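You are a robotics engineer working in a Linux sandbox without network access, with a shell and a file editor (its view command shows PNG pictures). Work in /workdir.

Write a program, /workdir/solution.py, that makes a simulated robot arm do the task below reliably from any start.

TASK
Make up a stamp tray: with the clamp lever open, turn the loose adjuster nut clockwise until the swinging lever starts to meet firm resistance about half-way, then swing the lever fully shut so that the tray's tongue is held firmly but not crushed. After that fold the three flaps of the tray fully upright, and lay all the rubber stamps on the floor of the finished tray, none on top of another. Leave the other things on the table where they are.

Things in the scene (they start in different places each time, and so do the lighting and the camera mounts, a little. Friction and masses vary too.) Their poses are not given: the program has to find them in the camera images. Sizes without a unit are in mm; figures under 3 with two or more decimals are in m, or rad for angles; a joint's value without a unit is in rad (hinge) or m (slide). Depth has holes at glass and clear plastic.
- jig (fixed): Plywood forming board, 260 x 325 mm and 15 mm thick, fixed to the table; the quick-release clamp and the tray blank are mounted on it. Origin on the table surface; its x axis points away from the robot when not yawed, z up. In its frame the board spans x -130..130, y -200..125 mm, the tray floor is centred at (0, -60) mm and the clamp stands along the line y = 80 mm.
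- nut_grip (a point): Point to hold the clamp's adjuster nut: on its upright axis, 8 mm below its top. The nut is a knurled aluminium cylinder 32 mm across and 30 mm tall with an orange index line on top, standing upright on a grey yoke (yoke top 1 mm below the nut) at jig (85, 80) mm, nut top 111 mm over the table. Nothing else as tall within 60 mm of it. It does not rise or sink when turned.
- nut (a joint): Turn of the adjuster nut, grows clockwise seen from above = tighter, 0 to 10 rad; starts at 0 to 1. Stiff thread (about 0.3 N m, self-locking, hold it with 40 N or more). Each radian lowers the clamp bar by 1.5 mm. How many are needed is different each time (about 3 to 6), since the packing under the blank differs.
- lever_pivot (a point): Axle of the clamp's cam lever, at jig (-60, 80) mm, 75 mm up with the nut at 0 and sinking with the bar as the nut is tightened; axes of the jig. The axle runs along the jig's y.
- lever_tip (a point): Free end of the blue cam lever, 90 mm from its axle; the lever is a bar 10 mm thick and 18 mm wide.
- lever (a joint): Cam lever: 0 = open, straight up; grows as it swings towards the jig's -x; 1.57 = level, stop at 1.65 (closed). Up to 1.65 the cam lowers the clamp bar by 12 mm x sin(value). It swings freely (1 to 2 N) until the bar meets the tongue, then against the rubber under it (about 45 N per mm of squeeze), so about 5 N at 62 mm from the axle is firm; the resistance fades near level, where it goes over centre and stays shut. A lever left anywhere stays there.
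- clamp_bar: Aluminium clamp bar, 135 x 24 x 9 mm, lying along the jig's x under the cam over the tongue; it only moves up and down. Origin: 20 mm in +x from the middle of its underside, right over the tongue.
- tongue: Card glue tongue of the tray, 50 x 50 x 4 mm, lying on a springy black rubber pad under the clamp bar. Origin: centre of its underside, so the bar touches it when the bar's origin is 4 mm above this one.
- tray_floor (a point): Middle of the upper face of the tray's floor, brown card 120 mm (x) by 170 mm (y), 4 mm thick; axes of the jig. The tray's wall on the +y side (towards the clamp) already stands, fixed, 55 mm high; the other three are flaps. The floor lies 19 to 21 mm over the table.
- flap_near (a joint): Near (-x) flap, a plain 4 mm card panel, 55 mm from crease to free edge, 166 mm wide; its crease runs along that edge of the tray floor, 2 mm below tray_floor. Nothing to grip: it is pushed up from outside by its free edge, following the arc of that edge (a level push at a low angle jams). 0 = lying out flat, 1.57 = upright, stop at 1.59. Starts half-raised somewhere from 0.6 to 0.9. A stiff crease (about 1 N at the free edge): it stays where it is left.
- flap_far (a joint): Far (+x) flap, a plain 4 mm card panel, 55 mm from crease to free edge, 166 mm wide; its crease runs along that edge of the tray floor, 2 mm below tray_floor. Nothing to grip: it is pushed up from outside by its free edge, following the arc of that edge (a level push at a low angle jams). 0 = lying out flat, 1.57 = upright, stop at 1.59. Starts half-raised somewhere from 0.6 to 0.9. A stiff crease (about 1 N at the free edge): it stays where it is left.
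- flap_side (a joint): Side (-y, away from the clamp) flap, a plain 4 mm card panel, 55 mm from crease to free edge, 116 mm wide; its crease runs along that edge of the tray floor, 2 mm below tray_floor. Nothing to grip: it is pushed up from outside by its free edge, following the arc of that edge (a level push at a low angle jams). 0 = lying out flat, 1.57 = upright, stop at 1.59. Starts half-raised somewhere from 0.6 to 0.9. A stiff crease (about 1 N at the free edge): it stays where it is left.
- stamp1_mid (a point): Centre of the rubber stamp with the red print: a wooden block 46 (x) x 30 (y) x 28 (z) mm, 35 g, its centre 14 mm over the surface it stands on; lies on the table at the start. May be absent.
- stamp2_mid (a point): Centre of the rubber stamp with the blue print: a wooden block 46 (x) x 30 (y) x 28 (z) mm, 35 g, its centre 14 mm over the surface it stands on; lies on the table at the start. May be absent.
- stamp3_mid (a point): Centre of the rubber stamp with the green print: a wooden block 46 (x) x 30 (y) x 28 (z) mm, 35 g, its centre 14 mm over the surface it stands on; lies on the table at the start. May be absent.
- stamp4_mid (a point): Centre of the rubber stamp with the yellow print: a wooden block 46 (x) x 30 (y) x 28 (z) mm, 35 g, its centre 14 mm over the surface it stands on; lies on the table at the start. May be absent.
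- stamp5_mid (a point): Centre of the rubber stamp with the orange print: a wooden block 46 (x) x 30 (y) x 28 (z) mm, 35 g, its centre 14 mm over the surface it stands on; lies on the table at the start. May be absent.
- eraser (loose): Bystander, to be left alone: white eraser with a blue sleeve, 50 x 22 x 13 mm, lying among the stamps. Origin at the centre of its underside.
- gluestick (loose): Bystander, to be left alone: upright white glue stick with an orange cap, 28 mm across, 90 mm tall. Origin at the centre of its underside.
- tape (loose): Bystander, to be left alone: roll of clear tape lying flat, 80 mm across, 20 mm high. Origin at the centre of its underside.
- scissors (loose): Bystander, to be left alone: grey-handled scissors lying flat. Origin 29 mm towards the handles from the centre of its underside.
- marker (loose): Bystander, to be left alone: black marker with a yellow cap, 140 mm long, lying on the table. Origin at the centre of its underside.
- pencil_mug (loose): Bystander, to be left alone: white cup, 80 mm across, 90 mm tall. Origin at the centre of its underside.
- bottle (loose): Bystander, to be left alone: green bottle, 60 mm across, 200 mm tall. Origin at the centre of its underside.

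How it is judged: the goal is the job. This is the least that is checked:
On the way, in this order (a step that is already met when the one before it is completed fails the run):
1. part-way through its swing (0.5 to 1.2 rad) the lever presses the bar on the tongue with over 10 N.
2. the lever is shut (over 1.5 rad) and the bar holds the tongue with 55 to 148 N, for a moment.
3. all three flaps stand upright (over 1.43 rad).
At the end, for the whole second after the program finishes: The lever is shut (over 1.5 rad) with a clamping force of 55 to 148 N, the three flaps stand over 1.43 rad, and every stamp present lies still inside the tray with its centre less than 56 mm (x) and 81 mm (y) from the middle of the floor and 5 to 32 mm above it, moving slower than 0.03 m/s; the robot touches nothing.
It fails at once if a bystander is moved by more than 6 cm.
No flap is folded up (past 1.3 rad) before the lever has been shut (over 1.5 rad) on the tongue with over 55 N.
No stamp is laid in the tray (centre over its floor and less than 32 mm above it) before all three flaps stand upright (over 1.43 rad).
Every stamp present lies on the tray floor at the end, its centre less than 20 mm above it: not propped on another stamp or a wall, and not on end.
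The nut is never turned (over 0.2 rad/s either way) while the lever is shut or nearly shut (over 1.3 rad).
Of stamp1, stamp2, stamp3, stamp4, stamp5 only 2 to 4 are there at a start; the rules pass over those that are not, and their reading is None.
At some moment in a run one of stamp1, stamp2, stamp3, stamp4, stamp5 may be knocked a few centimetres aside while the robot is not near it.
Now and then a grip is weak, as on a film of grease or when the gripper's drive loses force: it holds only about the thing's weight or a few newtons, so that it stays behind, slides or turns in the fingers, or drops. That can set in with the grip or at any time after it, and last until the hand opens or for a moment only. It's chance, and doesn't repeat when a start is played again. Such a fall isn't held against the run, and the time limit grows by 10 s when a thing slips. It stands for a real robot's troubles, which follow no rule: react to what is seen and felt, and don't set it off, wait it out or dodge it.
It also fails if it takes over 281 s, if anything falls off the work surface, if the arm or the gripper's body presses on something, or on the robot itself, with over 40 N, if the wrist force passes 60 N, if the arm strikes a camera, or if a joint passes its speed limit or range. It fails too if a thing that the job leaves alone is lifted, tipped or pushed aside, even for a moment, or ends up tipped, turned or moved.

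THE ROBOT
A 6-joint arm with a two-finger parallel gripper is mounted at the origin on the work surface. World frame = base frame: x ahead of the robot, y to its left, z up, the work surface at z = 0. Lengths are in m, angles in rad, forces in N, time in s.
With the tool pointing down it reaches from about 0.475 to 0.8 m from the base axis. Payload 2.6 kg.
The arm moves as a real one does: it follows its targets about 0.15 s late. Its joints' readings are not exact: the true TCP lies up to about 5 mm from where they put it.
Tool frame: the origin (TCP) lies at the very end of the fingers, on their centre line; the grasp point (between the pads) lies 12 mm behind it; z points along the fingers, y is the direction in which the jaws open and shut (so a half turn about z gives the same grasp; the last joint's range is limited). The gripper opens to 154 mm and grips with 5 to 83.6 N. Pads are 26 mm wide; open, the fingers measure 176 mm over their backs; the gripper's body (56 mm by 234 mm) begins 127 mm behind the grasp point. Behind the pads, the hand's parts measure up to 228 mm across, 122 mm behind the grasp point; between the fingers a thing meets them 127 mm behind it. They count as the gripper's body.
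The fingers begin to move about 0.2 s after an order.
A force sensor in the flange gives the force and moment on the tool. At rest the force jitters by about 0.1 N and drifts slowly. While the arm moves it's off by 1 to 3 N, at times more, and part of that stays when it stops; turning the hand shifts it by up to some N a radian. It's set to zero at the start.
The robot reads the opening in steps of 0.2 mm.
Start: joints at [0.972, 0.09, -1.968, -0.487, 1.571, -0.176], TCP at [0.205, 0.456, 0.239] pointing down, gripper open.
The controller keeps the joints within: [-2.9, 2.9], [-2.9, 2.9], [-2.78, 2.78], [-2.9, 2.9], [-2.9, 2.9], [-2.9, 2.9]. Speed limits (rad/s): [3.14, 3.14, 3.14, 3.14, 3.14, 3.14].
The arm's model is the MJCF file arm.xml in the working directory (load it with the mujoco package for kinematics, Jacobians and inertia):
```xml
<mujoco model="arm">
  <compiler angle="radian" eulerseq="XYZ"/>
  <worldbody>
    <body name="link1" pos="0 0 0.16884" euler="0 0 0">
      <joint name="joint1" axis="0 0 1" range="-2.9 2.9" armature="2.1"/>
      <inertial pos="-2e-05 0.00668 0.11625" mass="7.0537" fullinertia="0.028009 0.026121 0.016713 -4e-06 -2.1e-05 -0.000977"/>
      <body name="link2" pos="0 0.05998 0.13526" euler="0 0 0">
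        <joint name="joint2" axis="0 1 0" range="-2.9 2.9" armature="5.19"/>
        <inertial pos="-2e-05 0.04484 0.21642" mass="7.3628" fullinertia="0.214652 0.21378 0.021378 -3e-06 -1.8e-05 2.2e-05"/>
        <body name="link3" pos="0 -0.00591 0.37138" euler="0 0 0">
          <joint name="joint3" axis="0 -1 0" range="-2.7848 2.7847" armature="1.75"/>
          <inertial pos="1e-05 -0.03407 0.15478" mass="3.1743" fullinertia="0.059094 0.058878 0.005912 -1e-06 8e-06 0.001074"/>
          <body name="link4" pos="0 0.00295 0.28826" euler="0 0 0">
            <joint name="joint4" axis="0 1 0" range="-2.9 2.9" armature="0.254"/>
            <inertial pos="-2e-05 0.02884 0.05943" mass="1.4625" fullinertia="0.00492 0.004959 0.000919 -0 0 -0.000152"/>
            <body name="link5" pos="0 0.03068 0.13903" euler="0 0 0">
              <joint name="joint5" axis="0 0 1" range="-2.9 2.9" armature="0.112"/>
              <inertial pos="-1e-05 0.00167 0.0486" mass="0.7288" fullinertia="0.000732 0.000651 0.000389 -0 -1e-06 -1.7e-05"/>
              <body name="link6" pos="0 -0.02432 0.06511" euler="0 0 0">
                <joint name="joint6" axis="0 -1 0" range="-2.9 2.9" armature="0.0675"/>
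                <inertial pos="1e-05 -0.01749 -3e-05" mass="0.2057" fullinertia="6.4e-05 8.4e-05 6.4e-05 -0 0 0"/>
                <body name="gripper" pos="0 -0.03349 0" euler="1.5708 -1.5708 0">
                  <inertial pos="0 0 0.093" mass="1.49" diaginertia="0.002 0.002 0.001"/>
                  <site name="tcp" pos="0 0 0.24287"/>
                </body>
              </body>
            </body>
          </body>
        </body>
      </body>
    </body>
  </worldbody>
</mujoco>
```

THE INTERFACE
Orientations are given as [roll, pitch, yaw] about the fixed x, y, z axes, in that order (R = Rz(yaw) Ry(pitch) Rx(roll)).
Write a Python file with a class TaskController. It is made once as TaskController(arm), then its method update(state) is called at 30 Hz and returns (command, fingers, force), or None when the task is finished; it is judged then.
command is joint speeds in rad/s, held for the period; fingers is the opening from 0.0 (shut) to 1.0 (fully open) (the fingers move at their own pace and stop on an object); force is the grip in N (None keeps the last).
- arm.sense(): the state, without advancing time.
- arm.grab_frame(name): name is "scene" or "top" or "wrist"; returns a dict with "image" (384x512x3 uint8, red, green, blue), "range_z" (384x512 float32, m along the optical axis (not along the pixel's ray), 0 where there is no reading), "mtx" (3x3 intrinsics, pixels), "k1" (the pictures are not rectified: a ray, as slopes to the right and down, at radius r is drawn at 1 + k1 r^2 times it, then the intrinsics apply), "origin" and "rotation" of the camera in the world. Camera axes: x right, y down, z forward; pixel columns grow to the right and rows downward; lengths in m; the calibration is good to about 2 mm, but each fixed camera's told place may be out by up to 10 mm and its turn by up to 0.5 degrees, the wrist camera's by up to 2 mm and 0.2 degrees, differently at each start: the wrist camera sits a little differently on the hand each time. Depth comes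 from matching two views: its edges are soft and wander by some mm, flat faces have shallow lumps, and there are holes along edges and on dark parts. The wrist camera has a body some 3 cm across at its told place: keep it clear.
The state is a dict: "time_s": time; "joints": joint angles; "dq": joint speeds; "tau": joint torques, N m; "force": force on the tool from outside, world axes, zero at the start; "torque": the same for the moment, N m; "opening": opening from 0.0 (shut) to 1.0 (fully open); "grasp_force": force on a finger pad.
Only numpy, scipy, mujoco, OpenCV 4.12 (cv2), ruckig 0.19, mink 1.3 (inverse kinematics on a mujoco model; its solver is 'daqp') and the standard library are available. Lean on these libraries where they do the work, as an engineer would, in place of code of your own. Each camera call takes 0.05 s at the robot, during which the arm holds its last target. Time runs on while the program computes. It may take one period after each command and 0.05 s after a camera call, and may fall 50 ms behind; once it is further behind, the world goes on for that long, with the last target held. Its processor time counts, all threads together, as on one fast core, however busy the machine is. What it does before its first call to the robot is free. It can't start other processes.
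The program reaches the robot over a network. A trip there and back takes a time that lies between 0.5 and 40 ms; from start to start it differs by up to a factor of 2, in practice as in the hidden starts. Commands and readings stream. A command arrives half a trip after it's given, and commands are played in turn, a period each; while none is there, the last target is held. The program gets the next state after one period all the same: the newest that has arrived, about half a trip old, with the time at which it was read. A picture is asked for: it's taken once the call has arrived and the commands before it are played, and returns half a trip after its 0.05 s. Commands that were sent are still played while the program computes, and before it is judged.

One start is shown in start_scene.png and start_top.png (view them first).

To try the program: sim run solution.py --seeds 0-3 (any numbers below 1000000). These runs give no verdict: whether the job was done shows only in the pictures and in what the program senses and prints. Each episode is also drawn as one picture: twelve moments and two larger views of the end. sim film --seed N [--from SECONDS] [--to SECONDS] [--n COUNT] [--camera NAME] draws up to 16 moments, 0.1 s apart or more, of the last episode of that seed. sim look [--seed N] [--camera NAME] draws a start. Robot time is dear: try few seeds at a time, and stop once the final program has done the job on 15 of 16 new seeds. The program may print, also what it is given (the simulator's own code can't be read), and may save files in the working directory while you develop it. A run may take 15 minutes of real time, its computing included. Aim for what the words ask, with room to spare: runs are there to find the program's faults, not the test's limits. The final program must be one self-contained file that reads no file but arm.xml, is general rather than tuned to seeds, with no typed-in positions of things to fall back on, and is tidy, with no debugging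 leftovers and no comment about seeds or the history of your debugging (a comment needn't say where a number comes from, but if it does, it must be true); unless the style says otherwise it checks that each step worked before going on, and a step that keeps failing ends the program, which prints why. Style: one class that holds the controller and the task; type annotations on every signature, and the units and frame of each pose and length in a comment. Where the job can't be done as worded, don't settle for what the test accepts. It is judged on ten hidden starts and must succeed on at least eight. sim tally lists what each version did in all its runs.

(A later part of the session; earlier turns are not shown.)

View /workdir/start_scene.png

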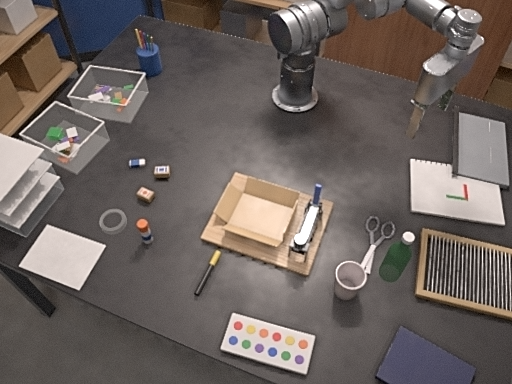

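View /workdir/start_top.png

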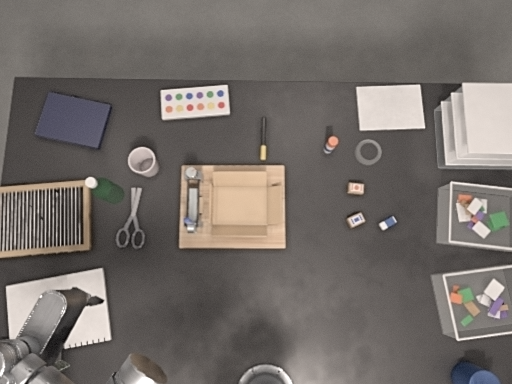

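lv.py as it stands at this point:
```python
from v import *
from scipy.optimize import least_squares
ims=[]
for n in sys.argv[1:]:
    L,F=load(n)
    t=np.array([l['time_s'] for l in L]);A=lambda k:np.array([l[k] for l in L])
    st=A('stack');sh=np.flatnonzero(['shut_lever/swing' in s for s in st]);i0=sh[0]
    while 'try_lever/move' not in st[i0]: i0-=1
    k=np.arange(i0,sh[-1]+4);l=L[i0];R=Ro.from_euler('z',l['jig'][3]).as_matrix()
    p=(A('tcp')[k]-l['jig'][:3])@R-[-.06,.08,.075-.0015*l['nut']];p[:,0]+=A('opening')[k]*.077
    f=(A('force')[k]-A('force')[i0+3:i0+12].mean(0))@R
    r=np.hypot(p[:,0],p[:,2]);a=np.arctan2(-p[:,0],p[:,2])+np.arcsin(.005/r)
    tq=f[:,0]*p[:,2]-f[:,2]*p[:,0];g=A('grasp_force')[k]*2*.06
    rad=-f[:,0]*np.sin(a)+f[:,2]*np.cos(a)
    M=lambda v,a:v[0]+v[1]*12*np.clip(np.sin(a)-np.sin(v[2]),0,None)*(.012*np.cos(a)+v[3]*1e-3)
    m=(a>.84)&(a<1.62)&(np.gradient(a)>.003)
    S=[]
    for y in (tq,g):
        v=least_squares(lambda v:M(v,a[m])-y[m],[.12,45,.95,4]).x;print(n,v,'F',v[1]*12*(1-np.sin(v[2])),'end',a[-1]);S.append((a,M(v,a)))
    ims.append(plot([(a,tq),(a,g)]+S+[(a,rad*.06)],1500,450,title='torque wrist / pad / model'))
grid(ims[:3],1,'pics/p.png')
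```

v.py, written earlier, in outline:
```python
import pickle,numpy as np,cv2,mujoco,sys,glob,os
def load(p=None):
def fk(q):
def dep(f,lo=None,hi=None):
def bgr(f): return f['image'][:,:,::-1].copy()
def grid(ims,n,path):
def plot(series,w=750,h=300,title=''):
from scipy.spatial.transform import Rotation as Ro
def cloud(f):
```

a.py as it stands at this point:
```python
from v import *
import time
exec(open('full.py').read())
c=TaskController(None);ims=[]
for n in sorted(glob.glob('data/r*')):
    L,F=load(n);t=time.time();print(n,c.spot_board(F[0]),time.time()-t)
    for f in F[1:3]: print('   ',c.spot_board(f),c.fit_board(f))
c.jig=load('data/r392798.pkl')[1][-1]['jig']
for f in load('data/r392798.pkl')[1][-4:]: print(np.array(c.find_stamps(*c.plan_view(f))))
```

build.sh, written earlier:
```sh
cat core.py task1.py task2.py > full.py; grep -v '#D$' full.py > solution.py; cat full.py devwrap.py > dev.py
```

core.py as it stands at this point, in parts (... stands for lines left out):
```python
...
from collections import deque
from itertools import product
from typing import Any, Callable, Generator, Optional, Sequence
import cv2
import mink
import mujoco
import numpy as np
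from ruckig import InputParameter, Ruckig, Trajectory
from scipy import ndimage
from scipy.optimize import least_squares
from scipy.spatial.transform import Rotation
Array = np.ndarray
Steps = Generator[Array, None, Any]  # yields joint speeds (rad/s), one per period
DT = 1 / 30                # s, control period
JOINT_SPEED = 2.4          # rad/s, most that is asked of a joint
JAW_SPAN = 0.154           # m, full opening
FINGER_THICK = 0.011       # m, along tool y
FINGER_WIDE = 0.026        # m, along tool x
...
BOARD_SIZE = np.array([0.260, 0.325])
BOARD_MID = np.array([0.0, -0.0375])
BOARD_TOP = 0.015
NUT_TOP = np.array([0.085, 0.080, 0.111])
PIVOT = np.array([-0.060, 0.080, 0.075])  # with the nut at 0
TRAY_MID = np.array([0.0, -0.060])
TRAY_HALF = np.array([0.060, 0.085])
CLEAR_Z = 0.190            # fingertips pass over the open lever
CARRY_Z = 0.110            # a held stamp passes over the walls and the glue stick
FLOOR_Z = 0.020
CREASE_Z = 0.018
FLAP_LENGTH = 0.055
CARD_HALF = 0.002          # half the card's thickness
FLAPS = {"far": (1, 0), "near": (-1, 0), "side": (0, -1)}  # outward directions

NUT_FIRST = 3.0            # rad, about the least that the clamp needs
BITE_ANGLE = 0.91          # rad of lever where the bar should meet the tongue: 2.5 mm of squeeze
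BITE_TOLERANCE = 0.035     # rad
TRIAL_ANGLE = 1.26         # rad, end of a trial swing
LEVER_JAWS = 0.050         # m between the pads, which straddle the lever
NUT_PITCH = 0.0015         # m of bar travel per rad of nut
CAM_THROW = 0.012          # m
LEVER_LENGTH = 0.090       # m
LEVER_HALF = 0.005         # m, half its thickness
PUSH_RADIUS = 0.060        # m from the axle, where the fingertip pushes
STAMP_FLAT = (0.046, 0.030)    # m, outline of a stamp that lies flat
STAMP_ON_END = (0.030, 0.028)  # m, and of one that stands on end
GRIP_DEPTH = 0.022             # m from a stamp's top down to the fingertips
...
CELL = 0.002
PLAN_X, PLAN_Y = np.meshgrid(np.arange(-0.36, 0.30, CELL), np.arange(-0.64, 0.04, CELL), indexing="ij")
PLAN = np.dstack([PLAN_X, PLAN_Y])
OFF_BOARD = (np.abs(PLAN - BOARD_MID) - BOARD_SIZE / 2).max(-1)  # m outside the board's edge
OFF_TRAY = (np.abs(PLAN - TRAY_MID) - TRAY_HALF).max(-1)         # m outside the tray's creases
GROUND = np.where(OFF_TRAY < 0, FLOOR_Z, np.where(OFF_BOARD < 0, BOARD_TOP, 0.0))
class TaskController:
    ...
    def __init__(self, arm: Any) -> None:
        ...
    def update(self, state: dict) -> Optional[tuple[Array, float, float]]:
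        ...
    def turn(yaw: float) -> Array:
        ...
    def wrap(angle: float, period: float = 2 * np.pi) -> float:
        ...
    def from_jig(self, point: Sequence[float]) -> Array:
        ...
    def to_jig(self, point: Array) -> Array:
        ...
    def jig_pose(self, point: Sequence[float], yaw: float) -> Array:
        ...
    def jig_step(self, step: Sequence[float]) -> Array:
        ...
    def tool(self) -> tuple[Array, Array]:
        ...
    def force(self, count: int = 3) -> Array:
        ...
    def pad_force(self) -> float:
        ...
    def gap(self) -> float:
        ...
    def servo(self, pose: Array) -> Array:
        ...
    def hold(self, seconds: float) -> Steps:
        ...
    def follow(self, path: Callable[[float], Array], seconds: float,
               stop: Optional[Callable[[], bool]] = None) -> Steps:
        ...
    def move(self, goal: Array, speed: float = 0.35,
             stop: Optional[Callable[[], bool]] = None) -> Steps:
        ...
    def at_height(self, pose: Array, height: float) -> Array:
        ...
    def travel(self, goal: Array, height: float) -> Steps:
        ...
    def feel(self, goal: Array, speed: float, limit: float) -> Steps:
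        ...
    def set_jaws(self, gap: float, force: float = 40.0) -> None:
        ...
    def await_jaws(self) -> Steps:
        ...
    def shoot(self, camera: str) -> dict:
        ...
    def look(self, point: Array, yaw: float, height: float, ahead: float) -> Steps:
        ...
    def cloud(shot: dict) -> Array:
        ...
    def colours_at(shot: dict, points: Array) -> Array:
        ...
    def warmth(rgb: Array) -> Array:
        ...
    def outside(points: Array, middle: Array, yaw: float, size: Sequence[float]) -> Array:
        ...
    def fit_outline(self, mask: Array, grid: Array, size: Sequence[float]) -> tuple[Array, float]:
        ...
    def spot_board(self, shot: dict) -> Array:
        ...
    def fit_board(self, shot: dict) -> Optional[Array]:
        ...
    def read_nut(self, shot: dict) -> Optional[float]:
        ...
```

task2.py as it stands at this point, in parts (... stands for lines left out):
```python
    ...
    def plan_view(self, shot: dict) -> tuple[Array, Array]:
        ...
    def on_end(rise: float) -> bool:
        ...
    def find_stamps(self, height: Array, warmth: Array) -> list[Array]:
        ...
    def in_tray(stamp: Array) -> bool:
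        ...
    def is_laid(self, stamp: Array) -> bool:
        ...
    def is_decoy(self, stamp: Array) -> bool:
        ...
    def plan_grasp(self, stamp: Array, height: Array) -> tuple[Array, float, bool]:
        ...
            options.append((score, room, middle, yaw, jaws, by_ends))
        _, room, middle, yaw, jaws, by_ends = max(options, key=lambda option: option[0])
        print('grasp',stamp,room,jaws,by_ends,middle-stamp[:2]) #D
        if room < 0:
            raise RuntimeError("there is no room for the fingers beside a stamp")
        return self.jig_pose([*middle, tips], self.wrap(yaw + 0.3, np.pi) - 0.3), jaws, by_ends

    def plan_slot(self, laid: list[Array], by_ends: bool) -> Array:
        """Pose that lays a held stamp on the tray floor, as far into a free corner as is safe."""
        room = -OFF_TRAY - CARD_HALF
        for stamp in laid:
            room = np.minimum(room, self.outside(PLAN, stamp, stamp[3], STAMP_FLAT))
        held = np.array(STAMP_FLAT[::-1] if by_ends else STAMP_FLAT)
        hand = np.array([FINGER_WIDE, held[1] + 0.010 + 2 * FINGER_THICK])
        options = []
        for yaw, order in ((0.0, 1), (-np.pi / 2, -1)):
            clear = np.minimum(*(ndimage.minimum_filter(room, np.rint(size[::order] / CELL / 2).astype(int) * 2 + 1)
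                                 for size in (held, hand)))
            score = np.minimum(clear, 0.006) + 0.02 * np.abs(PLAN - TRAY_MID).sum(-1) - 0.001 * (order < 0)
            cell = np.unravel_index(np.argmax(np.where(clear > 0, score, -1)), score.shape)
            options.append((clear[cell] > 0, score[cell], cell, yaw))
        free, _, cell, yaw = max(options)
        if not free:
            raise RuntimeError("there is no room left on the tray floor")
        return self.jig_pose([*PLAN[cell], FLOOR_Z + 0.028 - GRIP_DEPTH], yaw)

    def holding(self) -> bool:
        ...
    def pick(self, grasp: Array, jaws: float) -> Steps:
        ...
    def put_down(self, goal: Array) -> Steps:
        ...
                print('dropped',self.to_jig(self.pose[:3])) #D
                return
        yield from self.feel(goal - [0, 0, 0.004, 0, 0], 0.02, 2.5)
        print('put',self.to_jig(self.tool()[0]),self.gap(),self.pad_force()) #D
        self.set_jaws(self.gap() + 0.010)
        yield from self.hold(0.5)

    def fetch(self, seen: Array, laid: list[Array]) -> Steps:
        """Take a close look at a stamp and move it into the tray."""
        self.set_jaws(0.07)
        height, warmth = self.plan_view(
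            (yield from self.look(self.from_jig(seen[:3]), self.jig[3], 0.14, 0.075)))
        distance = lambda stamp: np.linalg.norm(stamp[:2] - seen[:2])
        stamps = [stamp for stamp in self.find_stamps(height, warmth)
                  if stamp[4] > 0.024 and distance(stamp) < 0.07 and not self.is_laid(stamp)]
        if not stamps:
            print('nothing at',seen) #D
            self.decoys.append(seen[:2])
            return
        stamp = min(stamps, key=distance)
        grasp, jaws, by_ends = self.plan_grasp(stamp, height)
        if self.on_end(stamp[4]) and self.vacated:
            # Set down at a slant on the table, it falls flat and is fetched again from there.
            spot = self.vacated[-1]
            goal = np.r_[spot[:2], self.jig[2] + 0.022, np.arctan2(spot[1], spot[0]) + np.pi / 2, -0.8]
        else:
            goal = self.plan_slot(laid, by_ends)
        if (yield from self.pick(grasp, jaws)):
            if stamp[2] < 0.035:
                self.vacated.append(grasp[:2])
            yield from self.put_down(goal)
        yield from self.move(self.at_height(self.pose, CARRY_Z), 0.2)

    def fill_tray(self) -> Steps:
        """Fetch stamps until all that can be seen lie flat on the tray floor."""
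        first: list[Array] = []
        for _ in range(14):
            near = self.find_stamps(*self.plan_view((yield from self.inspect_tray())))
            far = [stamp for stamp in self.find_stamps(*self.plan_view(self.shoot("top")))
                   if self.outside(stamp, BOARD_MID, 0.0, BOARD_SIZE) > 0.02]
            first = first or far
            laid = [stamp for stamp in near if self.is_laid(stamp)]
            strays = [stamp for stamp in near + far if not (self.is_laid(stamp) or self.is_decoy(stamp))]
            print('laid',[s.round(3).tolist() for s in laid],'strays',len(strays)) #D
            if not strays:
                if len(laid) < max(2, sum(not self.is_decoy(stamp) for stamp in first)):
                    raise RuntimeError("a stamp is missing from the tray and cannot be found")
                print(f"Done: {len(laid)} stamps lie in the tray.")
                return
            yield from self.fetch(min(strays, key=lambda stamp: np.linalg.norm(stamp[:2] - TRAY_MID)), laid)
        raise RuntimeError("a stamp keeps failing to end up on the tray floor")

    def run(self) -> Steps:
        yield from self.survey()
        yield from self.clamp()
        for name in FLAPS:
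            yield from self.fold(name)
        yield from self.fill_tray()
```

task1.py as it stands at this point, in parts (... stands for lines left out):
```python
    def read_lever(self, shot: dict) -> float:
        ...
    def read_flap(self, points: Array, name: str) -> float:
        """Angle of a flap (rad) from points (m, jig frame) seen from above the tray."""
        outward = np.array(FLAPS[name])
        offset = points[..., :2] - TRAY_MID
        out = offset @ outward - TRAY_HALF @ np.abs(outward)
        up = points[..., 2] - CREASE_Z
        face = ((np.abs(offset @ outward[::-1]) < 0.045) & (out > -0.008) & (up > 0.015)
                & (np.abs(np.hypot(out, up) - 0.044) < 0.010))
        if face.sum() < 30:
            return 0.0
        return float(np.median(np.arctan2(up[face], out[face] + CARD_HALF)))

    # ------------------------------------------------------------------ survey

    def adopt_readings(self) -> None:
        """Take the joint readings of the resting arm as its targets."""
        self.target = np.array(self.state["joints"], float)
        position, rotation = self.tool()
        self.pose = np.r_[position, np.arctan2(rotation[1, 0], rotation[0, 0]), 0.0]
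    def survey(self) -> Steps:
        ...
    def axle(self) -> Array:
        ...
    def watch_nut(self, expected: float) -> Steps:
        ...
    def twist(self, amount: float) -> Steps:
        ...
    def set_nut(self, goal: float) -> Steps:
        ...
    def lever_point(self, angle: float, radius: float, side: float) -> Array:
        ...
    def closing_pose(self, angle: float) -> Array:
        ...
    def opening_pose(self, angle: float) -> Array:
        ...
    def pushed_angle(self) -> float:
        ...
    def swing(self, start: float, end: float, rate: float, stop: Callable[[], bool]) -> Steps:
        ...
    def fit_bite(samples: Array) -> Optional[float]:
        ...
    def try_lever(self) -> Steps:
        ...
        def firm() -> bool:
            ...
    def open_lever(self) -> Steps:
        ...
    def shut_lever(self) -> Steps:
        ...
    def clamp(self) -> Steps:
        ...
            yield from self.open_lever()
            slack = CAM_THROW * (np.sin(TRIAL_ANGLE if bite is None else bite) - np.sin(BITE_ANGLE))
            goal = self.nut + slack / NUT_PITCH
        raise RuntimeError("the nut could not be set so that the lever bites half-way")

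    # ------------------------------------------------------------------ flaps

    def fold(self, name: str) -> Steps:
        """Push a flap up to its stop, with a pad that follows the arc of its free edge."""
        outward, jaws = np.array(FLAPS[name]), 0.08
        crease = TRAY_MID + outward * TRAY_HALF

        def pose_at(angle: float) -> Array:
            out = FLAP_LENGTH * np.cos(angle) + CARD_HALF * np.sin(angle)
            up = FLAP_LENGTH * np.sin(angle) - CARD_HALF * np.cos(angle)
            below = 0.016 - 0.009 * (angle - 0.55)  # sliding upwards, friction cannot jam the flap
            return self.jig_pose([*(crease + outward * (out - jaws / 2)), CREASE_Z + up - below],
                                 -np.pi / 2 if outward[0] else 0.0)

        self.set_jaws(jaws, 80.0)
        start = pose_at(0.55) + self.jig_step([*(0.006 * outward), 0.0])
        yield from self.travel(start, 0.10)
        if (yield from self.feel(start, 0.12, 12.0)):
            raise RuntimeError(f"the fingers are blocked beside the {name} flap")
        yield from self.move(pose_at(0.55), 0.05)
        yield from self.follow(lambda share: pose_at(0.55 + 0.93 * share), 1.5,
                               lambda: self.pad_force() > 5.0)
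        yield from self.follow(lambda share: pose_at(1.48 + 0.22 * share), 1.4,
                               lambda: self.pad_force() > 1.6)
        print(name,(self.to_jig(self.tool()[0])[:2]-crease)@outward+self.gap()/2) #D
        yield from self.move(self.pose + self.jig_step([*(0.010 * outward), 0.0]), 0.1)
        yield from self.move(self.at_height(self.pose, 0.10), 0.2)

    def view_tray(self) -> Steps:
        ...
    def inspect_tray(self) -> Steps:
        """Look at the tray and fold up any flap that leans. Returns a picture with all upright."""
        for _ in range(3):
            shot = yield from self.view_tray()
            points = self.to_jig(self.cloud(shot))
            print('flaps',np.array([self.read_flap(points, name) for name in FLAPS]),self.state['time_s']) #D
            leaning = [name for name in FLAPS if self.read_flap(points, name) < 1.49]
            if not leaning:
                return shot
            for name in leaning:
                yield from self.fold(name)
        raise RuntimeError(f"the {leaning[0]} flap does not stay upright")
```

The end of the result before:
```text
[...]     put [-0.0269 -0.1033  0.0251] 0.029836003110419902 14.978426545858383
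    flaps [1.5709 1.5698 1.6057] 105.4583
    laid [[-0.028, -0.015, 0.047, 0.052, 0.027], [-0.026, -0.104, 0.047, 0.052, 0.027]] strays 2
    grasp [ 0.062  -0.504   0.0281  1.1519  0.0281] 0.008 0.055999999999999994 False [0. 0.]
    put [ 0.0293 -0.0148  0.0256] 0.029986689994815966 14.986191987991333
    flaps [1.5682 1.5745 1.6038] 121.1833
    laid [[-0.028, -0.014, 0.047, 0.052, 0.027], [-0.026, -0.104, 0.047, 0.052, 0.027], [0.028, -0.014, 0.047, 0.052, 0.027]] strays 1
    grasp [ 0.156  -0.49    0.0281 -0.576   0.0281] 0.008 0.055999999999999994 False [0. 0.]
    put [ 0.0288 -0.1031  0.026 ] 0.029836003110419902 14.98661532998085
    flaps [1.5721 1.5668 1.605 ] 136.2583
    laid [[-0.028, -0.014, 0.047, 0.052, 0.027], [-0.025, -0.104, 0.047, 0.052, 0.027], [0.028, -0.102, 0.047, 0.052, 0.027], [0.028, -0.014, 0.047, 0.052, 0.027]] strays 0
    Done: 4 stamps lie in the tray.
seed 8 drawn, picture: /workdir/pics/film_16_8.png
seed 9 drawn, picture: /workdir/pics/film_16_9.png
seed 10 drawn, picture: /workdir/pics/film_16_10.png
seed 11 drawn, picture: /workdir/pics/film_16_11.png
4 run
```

```bash
cd /workdir; R=$(ls -t data/r*|head -5); python lv.py $R; cat > a.py <<'E'
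from v import *
exec(open('full.py').read())
c=TaskController(None);ims=[]
for n in sys.argv[1:]:
    L,F=load(n);c.jig=F[-1]['jig'];print(n)
    for f in F[3:]:
        if f['name']!='wrist' or 'fetch' in f['stack']: continue
        P=c.to_jig(c.cloud(f)).reshape(-1,3)
        def h(x0,x1,y0,y1):
            k=(P[:,0]>x0)&(P[:,0]<x1)&(P[:,1]>y0)&(P[:,1]<y1)&(P[:,2]<.075);return np.median(P[k,2])*1e3 if k.sum()>10 else np.nan
        fl=h(-.04,.04,-.07,-.05)
        print('  %-28s nut %.2f'%(f['stack'][-28:],f['nut']),np.array([h(-.017,.017,.054,.060),h(-.017,.017,.100,.106),h(-.03,.03,.075,.085),h(-.03,.03,.036,.044),fl]).round(1))
    if len(ims)<4:
        for f in ([f for f in F if 'watch_nut' in f['stack']][-1],[f for f in F if 'view_tray' in f['stack']][0]):
            P=c.to_jig(c.cloud(f)).reshape(-1,3);k=abs(P[:,0])<.015;ims.append(scat(P[k,1],P[k,2],bgr(f).reshape(-1,3)[k],(0,.14),(0,.08),5500))
grid(ims,2,'pics/m.png')
E
python a.py $(ls -t data/r*|head -3) 2>/dev/null
```

View /workdir/pics/m.png

View /workdir/pics/p.png

```text
data/r362227.pkl [ 0.1326 29.6054  0.9045  4.9302] F 75.98648238094137 end 1.6320281744278384
data/r362227.pkl [ 0.1356 33.6575  0.9108  4.4553] F 84.81076341994883 end 1.6320281744278384
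data/r389311.pkl [ 0.1378 29.3711  0.9132  5.7467] F 73.48860942619038 end 1.6292724343623641
data/r389311.pkl [ 0.1423 34.6237  0.9135  5.028 ] F 86.56352053266185 end 1.6292724343623641
data/r394557.pkl [ 0.139  31.8416  0.9124  5.85  ] F 79.87784978713495 end 1.6344482822143838
data/r394557.pkl [ 0.1431 34.3473  0.9083  5.703 ] F 87.20258144314533 end 1.6344482822143838
data/r370345.pkl [ 0.0963 27.6358  0.8896  5.5774] F 74.00817748462258 end 1.6273571168356604
data/r370345.pkl [ 0.1385 34.5909  0.9048  4.4619] F 88.71072240264309 end 1.6273571168356604
data/r351161.pkl [ 0.1245 26.8247  0.9119  8.3672] F 67.37626469307764 end 1.633389937791973
data/r351161.pkl [ 0.1465 34.2127  0.9139  6.864 ] F 85.43198274608316 end 1.633389937791973
data/r362227.pkl
  ate/run/clamp/watch_nut/look nut 0.00 [32.8 46.  56.5 14.8 18.8]
  clamp/set_nut/watch_nut/look nut 0.20 [32.7 39.6 52.2 14.8 18.7]
  /update/run/clamp/open_lever nut 2.80 [32.  40.8 50.9 14.9 18.6]
  /update/run/clamp/open_lever nut 2.80 [32.3 44.  50.9 14.8 18.7]
  clamp/set_nut/watch_nut/look nut 2.80 [32.8 41.8 50.1 14.8 18.8]
  /update/run/clamp/shut_lever nut 3.79 [30.6 44.6 39.5 14.8 18.5]
  /update/run/clamp/shut_lever nut 3.79 [30.7 44.4 39.5 14.7 18.6]
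  /inspect_tray/view_tray/look nut 3.79 [30.1 45.4 39.4 22.5 18.9]
  /inspect_tray/view_tray/look nut 3.79 [30.4 43.8 39.2 22.4 19. ]
  /inspect_tray/view_tray/look nut 3.79 [30.5 43.  39.2 22.6 18.9]
  /inspect_tray/view_tray/look nut 3.79 [30.2 45.4 39.3 21.5 18.9]
  /inspect_tray/view_tray/look nut 3.79 [30.6 44.9 39.1 20.8 19. ]
data/r389311.pkl
  ate/run/clamp/watch_nut/look nut 0.00 [33.6 51.4 56.5 15.2 19.8]
  clamp/set_nut/watch_nut/look nut 0.32 [33.8 42.8 52.4 15.1 19.8]
  /update/run/clamp/open_lever nut 3.05 [32.9 44.9 51.5 15.6 19.8]
  /update/run/clamp/open_lever nut 3.05 [33.2 43.4 51.5 15.7 19.8]
  clamp/set_nut/watch_nut/look nut 3.05 [33.7 44.7 51.2 15.3 19.8]
  /update/run/clamp/shut_lever nut 3.28 [31.8 48.3 41.  15.6 19.9]
  /update/run/clamp/shut_lever nut 3.28 [32.  49.6 40.9 15.9 19.9]
  /inspect_tray/view_tray/look nut 3.28 [31.3 47.2 40.6 22.8 19.8]
  /inspect_tray/view_tray/look nut 3.28 [31.9 46.9 40.5 28.5 19.9]
  /inspect_tray/view_tray/look nut 3.28 [31.4 44.8 40.5 25.8 19.9]
  /inspect_tray/view_tray/look nut 3.28 [31.5 46.4 40.6 23.  19.9]
  /inspect_tray/view_tray/look nut 3.28 [31.8 46.  40.6 24.3 19.8]
data/r394557.pkl
  ate/run/clamp/watch_nut/look nut 0.00 [33.5 45.9 54.8 14.3 19.5]
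  clamp/set_nut/watch_nut/look nut 0.87 [33.6 42.3 51.6 14.3 19.5]
  /update/run/clamp/shut_lever nut 2.87 [32.3 48.  41.2 15.9 20.4]
  /update/run/clamp/shut_lever nut 2.87 [32.2 47.9 41.2 15.7 20.2]
  /inspect_tray/view_tray/look nut 2.87 [32.1 42.  40.9 20.8 20. ]
  /inspect_tray/view_tray/look nut 2.87 [32.  43.2 41.  23.9 19.9]
  /inspect_tray/view_tray/look nut 2.87 [32.  45.4 41.  23.3 20. ]
  /inspect_tray/view_tray/look nut 2.87 [32.1 45.1 41.1 21.7 20. ]
```

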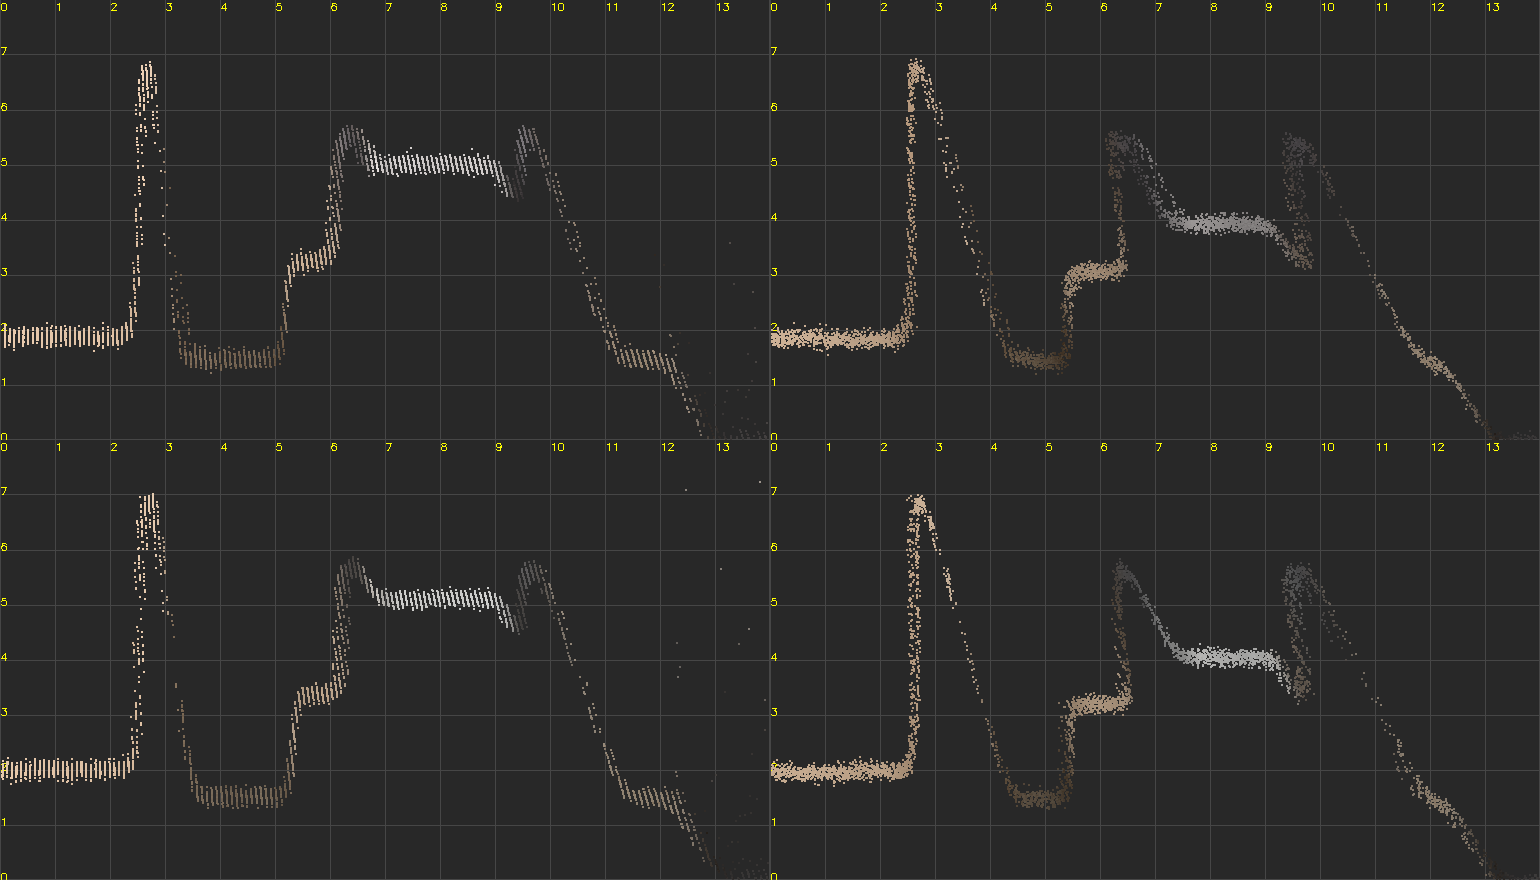

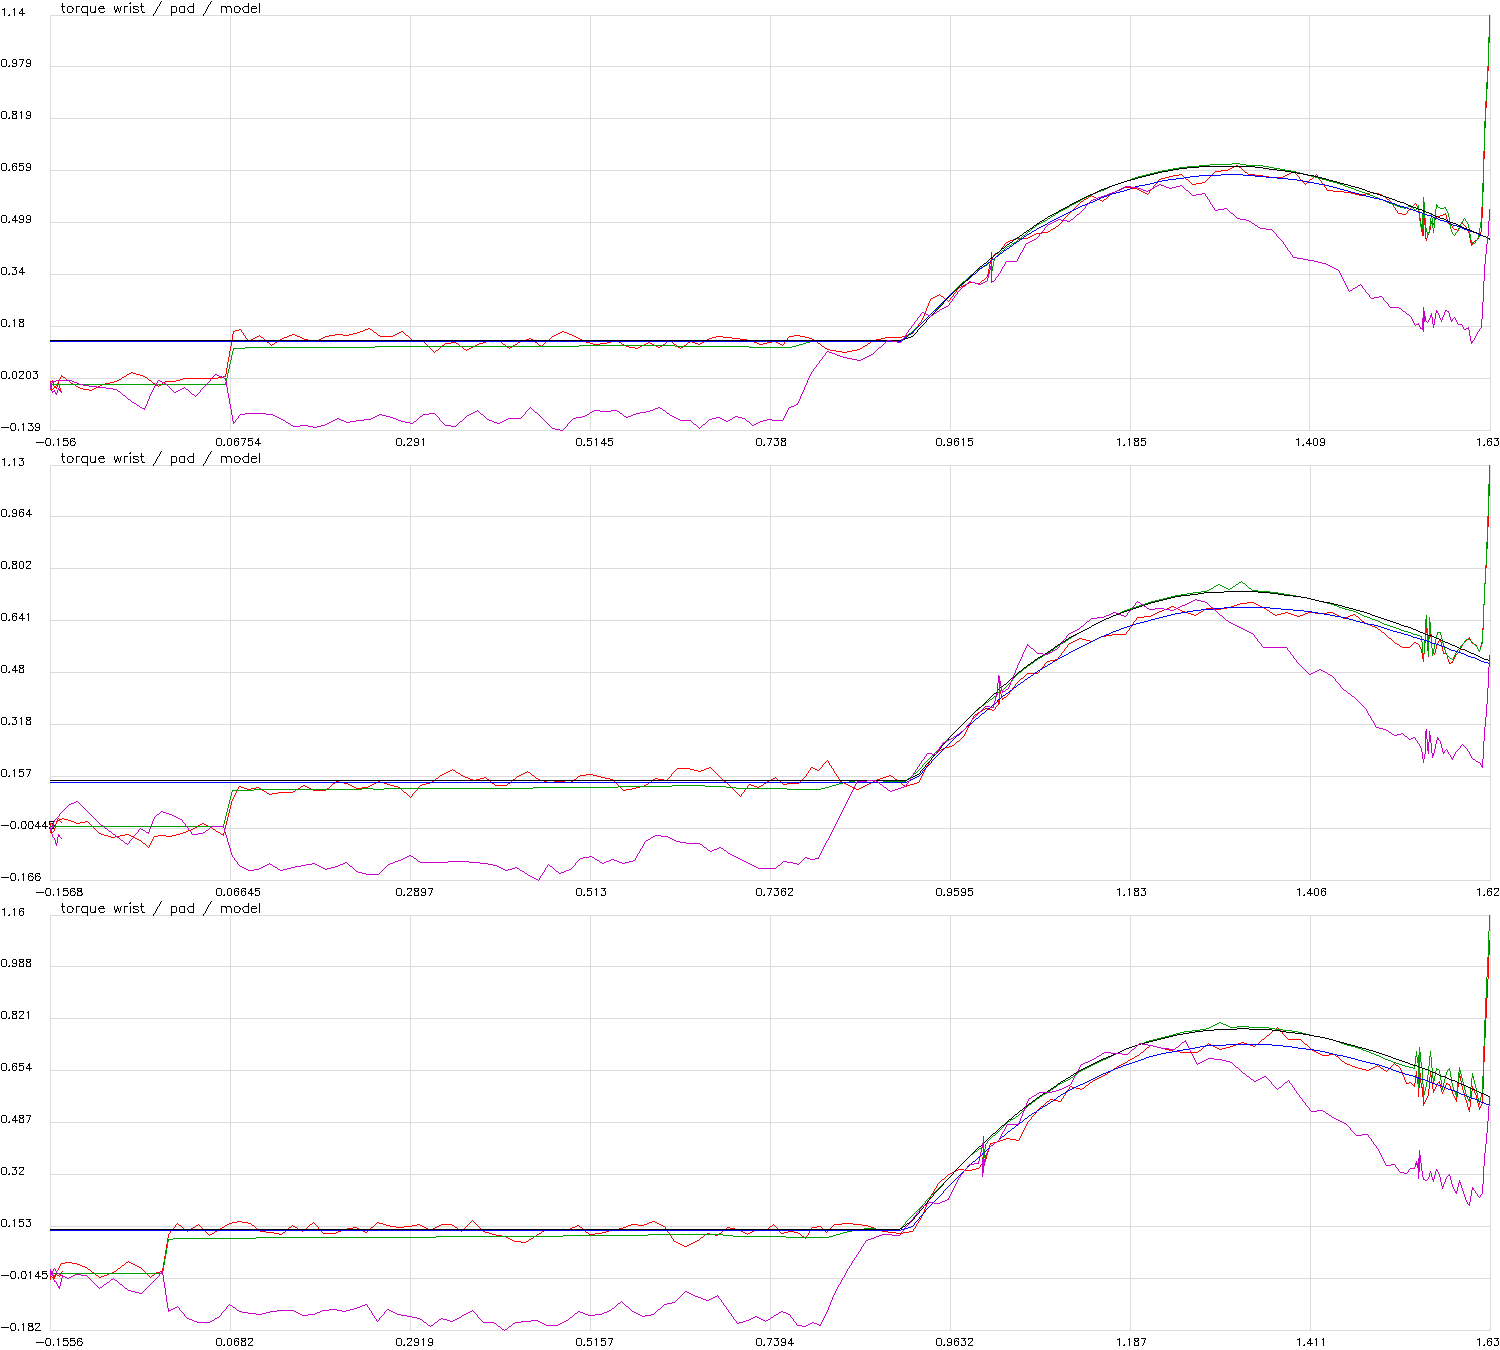

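```bash
cd /workdir; python - <<'E'
s=open('core.py').read()
s=s.replace("BITE_ANGLE = 0.91 ","BITE_ANGLE = 0.87 ").replace("2.5 mm of squeeze","2.8 mm of squeeze")
open('core.py','w').write(s)
s=open('task2.py').read()
s=s.replace("if self.on_end(stamp[4]) and self.vacated:","if self.on_end(stamp[4]):")
s=s.replace("spot = self.vacated[-1]","spot = min(self.vacated or [grasp[:2]], key=lambda place: place[0])")
s=s.replace("+ np.pi / 2, -0.8]","- np.pi / 2, -0.75]")
s=s.replace("            if stamp[2] < 0.035:\n","            if self.outside(stamp, BOARD_MID, 0.0, BOARD_SIZE) > 0.08:\n")
open('task2.py','w').write(s)
E
sh build.sh; cat > sab.py <<'E'

_U=TaskController
class TaskController(_U):
    n=0
    def clamp(s):
        yield from s.move(s.at_height(s.pose,.19))
    def put_down(s,goal):
        if goal[4]!=0: 
            yield from super().put_down(goal);return
        s.n+=1;print('--- put',s.n)
        if s.n==1:   # stand it on end in the tray, via the table
            p=s.vacated[0];y=np.arctan2(p[1],p[0])+np.pi/2
            yield from super().put_down(np.r_[p,s.jig[2]+.006,y,0]);yield from s.move(s.at_height(s.pose,.08))
            s.set_jaws(.05)
            g=np.r_[p,s.jig[2]+.013,y,.75]
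            yield from s.move(s.at_height(g,.08));yield from s.move(g,.08);s.set_jaws(0,15);yield from s.await_jaws()
            yield from s.move(s.at_height(g,.08))
            g=np.r_[p,s.jig[2]+.022,y,-.78];yield from super().put_down(g);yield from s.move(s.at_height(s.pose,.11),.1)
        elif s.n==3:  # stack it
            yield from super().put_down(s.last+[.004,.004,.028,.3,0])
        elif s.n in (5,7,9):
            yield from s.move(s.jig_pose({5:[0.01,-.18,.11],7:[0,-.137,.11],9:[-.02,-.03,.11]}[s.n],.4));s.set_jaws(.05);yield from s.hold(.8)
        else:
            s.last=goal;yield from super().put_down(goal)
E
cat dev.py sab.py > t.py; sim run t.py --seeds 8 | grep -v -e edges -e '^    grip 0.029.* 1[45]\.' -e flaps
```

```text
seed 8: ran (136.08 s, 1.03 s of it while the program computed)
  peaks (forces smoothed over 0.04 s; joint_speed as a share of its limit): {'wrist_N': 27.62, 'joint_speed': 0.77}
  printed:
    data/r389311.pkl
    fits [array([ 0.5421,  0.1603, -0.0007,  0.1254]), array([ 0.5402,  0.1607, -0.0006,  0.1251])] [-0.0003  0.0009  0.    ]
    touch -0.0013719433273837317
    far 0.0006452412489149559
    near 0.0010062474737553492
    side -8.199806062030718e-05
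    laid [] strays 4
    grasp [-0.2    -0.337   0.0283  0.2094  0.0283] 0.008 0.055999999999999994 False [0. 0.]
    grip 0.029986689994815966 5.796109735965729
    laid [] strays 4
    grasp [-0.2    -0.336   0.0283  0.2618  0.0283] 0.008 0.055999999999999994 False [0. 0.]
    grip 0.030137376879212027 14.786138534545898
    --- put 1
    put [-0.1988 -0.3368  0.0064] 0.030137376879212027 14.810731709003448
    put [-0.1987 -0.3361  0.026 ] 0.029836003110419902 14.883550107479095
    laid [] strays 4
    grasp [-0.2    -0.338   0.046  -0.6283  0.046 ] 0.008 0.054 False [0. 0.]
    grip 0.02787707361327112 7.075837031006813
    put [-0.1991 -0.3368  0.0294] 0.02787707361327112 15.00134289264679
    laid [] strays 4
    grasp [-0.186  -0.318   0.03    0.9425  0.03  ] 0.008 0.055999999999999994 False [0. 0.]
    grip 0.028178447382063244 14.767912477254868
    --- put 2
    put [-0.0271 -0.0153  0.0275] 0.028178447382063244 14.784843474626541
    laid [[-0.03, -0.014, 0.05, -0.052, 0.03]] strays 3
    grasp [-0.088  -0.402   0.0282  0.7854  0.0282] 0.008 0.055999999999999994 False [0. 0.]
    grip 0.030137376879212027 14.78769063949585
    --- put 3
    put [-0.0225 -0.0122  0.0562] 0.030137376879212027 14.804939478635788
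    laid [] strays 3
    grasp [-0.023  -0.012   0.0777  0.3142  0.0577] 0.004047051581000476 0.039 False [-0.0055 -0.0018]
    --- put 4
    put [-0.0189 -0.0155  0.0545] 0.029836003110419902 14.999818503856659
    laid [] strays 3
    grasp [-0.014  -0.014   0.0778 -0.0524  0.0578] 0.00661054702078678 0.039 False [0. 0.]
    --- put 5
    Stopped at 135 s: the fingers are blocked beside the side flap
seed 8 drawn, picture: /workdir/pics/film_17_8.png
1 run
```

```bash
cd /workdir; python - <<'E'
s=open('task1.py').read()
a=s.index("        face = ((np.abs(offset @ outward[::-1])");b=s.index("    # ------------------------------------------------------------------ survey")
s=s[:a]+'''        face = (out > -0.008) & (up > 0.034) & (np.hypot(out, up) < FLAP_LENGTH)
        along, angle = offset[face] @ outward[::-1], np.arctan2(up[face], out[face] + CARD_HALF)
        # Strip by strip, so that a stamp dropped beside the flap is outvoted.
        strips = [angle[np.abs(along - middle) < 0.005] for middle in np.linspace(-0.04, 0.04, 9)]
        return float(np.median([np.median(strip) if len(strip) else 0.0 for strip in strips]))

'''+s[b:]
s=s.replace('''    def fold(self, name: str) -> Steps:
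        """Push a flap up to its stop, with a pad that follows the arc of its free edge."""''','''    def fold(self, name: str, first: float) -> Steps:
        """Push a flap up to its stop with a pad that follows the arc of its free edge, starting
        at an angle (rad) under the flap's own."""''')
s=s.replace("pose_at(0.55)","pose_at(first)").replace("pose_at(0.55 + 0.93 * share), 1.5,","pose_at(first + (1.48 - first) * share), 1.5,")
s=s.replace("0.009 * (angle - 0.55)","0.009 * (angle - FLAP_FIRST)")
s=s.replace('''            leaning = [name for name in FLAPS if self.read_flap(points, name) < 1.49]
''','''            angles = {name: self.read_flap(points, name) for name in FLAPS}
            leaning = [name for name in FLAPS if angles[name] < 1.49]
''').replace("yield from self.fold(name)","yield from self.fold(name, max(FLAP_FIRST, angles[name] - 0.2))")
open('task1.py','w').write(s)
s=open('core.py').read()
s=s.replace("\nNUT_FIRST","\nFLAP_FIRST = 0.55          # rad, lower than any flap starts\nNUT_FIRST")
open('core.py','w').write(s)
s=open('task2.py').read()
s=s.replace("yield from self.fold(name)","yield from self.fold(name, FLAP_FIRST)")
s=s.replace("def plan_slot(self, laid: list[Array], by_ends","def plan_slot(self, tray_height: Array, by_ends")
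s=s.replace('''        room = -OFF_TRAY - CARD_HALF
        for stamp in laid:
            room = np.minimum(room, self.outside(PLAN, stamp, stamp[3], STAMP_FLAT))
''','''        taken = (tray_height > FLOOR_Z + 0.016) & (OFF_TRAY < -0.007)
        taken = ndimage.binary_opening(taken, np.ones((5, 5))) | (OFF_TRAY > 0)
        room = CELL * ndimage.distance_transform_edt(~taken) - CELL / 2
        room = np.minimum(room, -OFF_TRAY - CARD_HALF)
''')
s=s.replace("def fetch(self, seen: Array, laid: list[Array])","def fetch(self, seen: Array, tray_height: Array)").replace("self.plan_slot(laid, by_ends)","self.plan_slot(tray_height, by_ends)")
s=s.replace("""            near = self.find_stamps(*self.plan_view((yield from self.inspect_tray())))
""","""            height, warmth = self.plan_view((yield from self.inspect_tray()))
            near = self.find_stamps(height, warmth)
""").replace("""            yield from self.fetch(min(strays, key=lambda stamp: np.linalg.norm(stamp[:2] - TRAY_MID)), laid)""","""            nearest = min(strays, key=lambda stamp: np.linalg.norm(stamp[:2] - TRAY_MID))
            yield from self.fetch(nearest, height)""")
open('task2.py','w').write(s)
E
sh build.sh; cat > a.py <<'E'
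from v import *
exec(open('full.py').read())
c=TaskController(None)
for n in sorted(glob.glob('data/r*'),key=os.path.getmtime)[-5:]:
    L,F=load(n);c.jig=F[-1]['jig'];print(n)
    for f in F:
        if 'view_tray' not in f['stack']: continue
        P=c.to_jig(c.cloud(f));h,w=c.plan_view(f)
        try: sl=[np.r_[c.to_jig(p[:3])[:2],p[3]-c.jig[3]] for p in (c.plan_slot(h,False),c.plan_slot(h,True))]
        except RuntimeError as e: sl=[e]
        print('  ',np.array([c.read_flap(P,k) for k in FLAPS]),len(c.find_stamps(h,w)),*sl)
E
python a.py
```

```text
data/r351161.pkl
   [1.5761 1.575  1.5983] 0 [-0.028 -0.016  0.   ] [-0.036 -0.024  0.   ]
   [1.5799 1.5695 1.6008] 1 [-0.028 -0.104  0.   ] [-0.036 -0.096  0.   ]
   [1.5773 1.5765 1.6064] 2 [ 0.028 -0.016  0.   ] [ 0.036 -0.024  0.   ]
data/r370345.pkl
   [1.6037 1.5379 1.5985] 0 [-0.028 -0.016  0.   ] [-0.036 -0.024  0.   ]
   [1.6022 1.5384 1.5984] 1 [-0.028 -0.104  0.   ] [-0.036 -0.096  0.   ]
   [1.6049 1.5298 1.5982] 2 [ 0.028 -0.016  0.   ] [ 0.036 -0.024  0.   ]
data/r394557.pkl
   [1.5782 1.5703 1.5823] 0 [-0.028 -0.016  0.   ] [-0.036 -0.024  0.   ]
   [1.579  1.5675 1.5848] 1 [-0.028 -0.104  0.   ] [-0.036 -0.096  0.   ]
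   [1.5804 1.5677 1.5847] 2 [ 0.028 -0.016  0.   ] [ 0.036 -0.024  0.   ]
   [1.5795 1.5634 1.5869] 3 [ 0.028 -0.104  0.   ] [ 0.036 -0.096  0.   ]
data/r362227.pkl
   [1.5755 1.571  1.6104] 0 [-0.028 -0.016  0.   ] [-0.036 -0.024  0.   ]
   [1.5632 1.5711 1.6039] 1 [-0.028 -0.104  0.   ] [-0.036 -0.096  0.   ]
   [1.5735 1.5711 1.6068] 2 [ 0.028 -0.016  0.   ] [ 0.036 -0.024  0.   ]
   [1.5747 1.578  1.6113] 3 [ 0.028 -0.104  0.   ] [ 0.036 -0.096  0.   ]
   [1.5724 1.5713 1.6058] 4 [ 0.02   -0.058  -1.5708] [-0.012  -0.052  -1.5708]
data/r389311.pkl
   [1.5736 1.5728 1.6068] 0 [-0.028 -0.016  0.   ] [-0.036 -0.024  0.   ]
   [1.5846 1.5756 1.6065] 0 [-0.028 -0.016  0.   ] [-0.036 -0.024  0.   ]
   [1.5823 1.579  1.6097] 0 [-0.028 -0.016  0.   ] [-0.036 -0.024  0.   ]
   [1.5723 1.5744 1.6092] 0 [-0.028 -0.016  0.   ] [-0.036 -0.024  0.   ]
   [1.5759 1.5728 1.6018] 1 [-0.028 -0.104  0.   ] [-0.036 -0.096  0.   ]
   [1.58   1.5732 1.6066] 1 [-0.028 -0.104  0.   ] [-0.036 -0.096  0.   ]
   [1.5748 1.577  1.6047] 1 [-0.028 -0.104  0.   ] [-0.036 -0.096  0.   ]
   [1.571  1.5738 1.6044] 2 [-0.028 -0.104  0.   ] [-0.036 -0.096  0.   ]
```

```bash
cd /workdir; sed -i 's/angles\[name\] < 1.49/angles[name] < 1.47/' task1.py; sh build.sh; sed -i 's/^    n=0/    n=1/; s/s.n in (5,7,9)/s.n in (5,7,8)/; s/,9:\[/,8:[/' sab.py; cat dev.py sab.py > t.py; sim run t.py --seeds 11 | grep -v -e edges -e '^    grip 0.029.* 1[45]\.'
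```

```text
seed 11: ran (151.49 s, 1.47 s of it while the program computed)
  peaks (forces smoothed over 0.04 s; joint_speed as a share of its limit): {'wrist_N': 23.31, 'joint_speed': 0.61}
  printed:
    data/r362227.pkl
    fits [array([ 0.5356,  0.1196, -0.0042, -0.1767]), array([ 0.531 ,  0.124 , -0.0043, -0.1771])] [-0.0017  0.0027  0.    ]
    touch 0.00217329735365214
    far 0.00042286636608094424
    near 0.0011301886050660223
    side 0.00020808757523386318
    flaps [1.5667 1.5746 1.6041] 34.4833
    laid [] strays 4
    grasp [ 0.196  -0.33    0.0283  0.3142  0.0283] 0.008 0.055999999999999994 False [0. 0.]
    --- put 2
    put [-0.0265 -0.0147  0.0262] 0.029836003110419902 14.958245158195496
    flaps [1.5698 1.5771 1.6073] 49.1167
    laid [[-0.026, -0.014, 0.047, 0.052, 0.027]] strays 3
    grasp [-0.074  -0.398   0.0281 -0.8901  0.0281] 0.008 0.055999999999999994 False [0. 0.]
    --- put 3
    put [-0.0234 -0.0103  0.053 ] 0.029836003110419902 14.990943968296051
    flaps [1.5783 1.5723 1.6093] 63.6417
    laid [] strays 3
    grasp [-0.022  -0.01    0.0746  0.3142  0.0546] 0.0036900235202849217 0.039 False [-0.0109 -0.0036]
    --- put 4
    put [-0.0264 -0.1038  0.0249] 0.029986689994815966 14.958059638738632
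    flaps [1.5759 1.5529 1.6048] 75.9
    laid [[-0.027, -0.014, 0.047, 0.052, 0.027], [-0.016, -0.104, 0.047, 0.052, 0.027]] strays 2
    grasp [ 0.062  -0.504   0.0282  1.1519  0.0282] 0.008 0.055999999999999994 False [0. 0.]
    --- put 5
    flaps [1.5704 1.5569 1.6023] 87.8583
    laid [[-0.027, -0.014, 0.047, 0.052, 0.027], [-0.016, -0.104, 0.047, 0.052, 0.027]] strays 2
    grasp [ 0.031  -0.168   0.0432  0.3142  0.0282] 0.006461750521619828 0.072 True [ 0.0023 -0.0071]
    grip 0.04626087350959046 14.911069571971893
    --- put 6
    put [ 0.0366 -0.023   0.0253] 0.04626087350959046 14.901709109544754
    flaps [1.564  1.5516 1.6082] 101.6833
    laid [[-0.027, -0.014, 0.047, 0.052, 0.027], [-0.016, -0.104, 0.047, -0.052, 0.027], [0.03, -0.022, 0.047, -1.518, 0.027]] strays 1
    grasp [ 0.156  -0.49    0.0283 -0.6283  0.0283] 0.008 0.055999999999999994 False [0. 0.]
    grip 0.029836003110419902 8.456196337938309
    flaps [1.5699 1.5476 1.6101] 112.0083
    laid [[-0.027, -0.014, 0.047, 0.052, 0.027], [-0.016, -0.104, 0.047, 0.052, 0.027], [0.031, -0.022, 0.047, -1.518, 0.027]] strays 1
    grasp [ 0.154  -0.488   0.0281 -0.576   0.0281] 0.008 0.055999999999999994 False [0. 0.]
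    grip 0.030438750648004147 14.641031473875046
    --- put 7
    flaps [1.5702 1.5548 1.6087] 123.725
    laid [[-0.027, -0.014, 0.047, 0.052, 0.027], [-0.014, -0.104, 0.047, 0.052, 0.027], [0.032, -0.022, 0.047, -1.518, 0.027]] strays 1
    grasp [ 0.039  -0.126   0.0651  0.      0.0451] 0.006999999999999942 0.054 False [-0.0038  0.    ]
    grip 0.03194561949196475 15.001539587974548
    put [-0.0734 -0.3986  0.0283] 0.03194561949196475 14.045806973413164
    flaps [1.569  1.5499 1.6117] 137.675
    laid [[-0.027, -0.014, 0.047, 0.052, 0.027], [-0.016, -0.104, 0.047, 0.052, 0.027], [0.032, -0.022, 0.047, -1.518, 0.027]] strays 1
    grasp [-0.072 -0.399  0.03   1.309  0.03 ] 0.008 0.055999999999999994 False [0. 0.]
    grip 0.02787707361327112 14.963554590940475
    --- put 8
    flaps [1.5673 1.5534 1.6122] 149.9583
    laid [[-0.026, -0.014, 0.047, 0.052, 0.027], [-0.015, -0.106, 0.047, 0.052, 0.027], [0.004, -0.066, 0.055, 0.105, 0.035], [0.034, -0.021, 0.047, -1.361, 0.027]] strays 0
    Done: 4 stamps lie in the tray.
seed 11 drawn, picture: /workdir/pics/film_18_11.png
1 run
```

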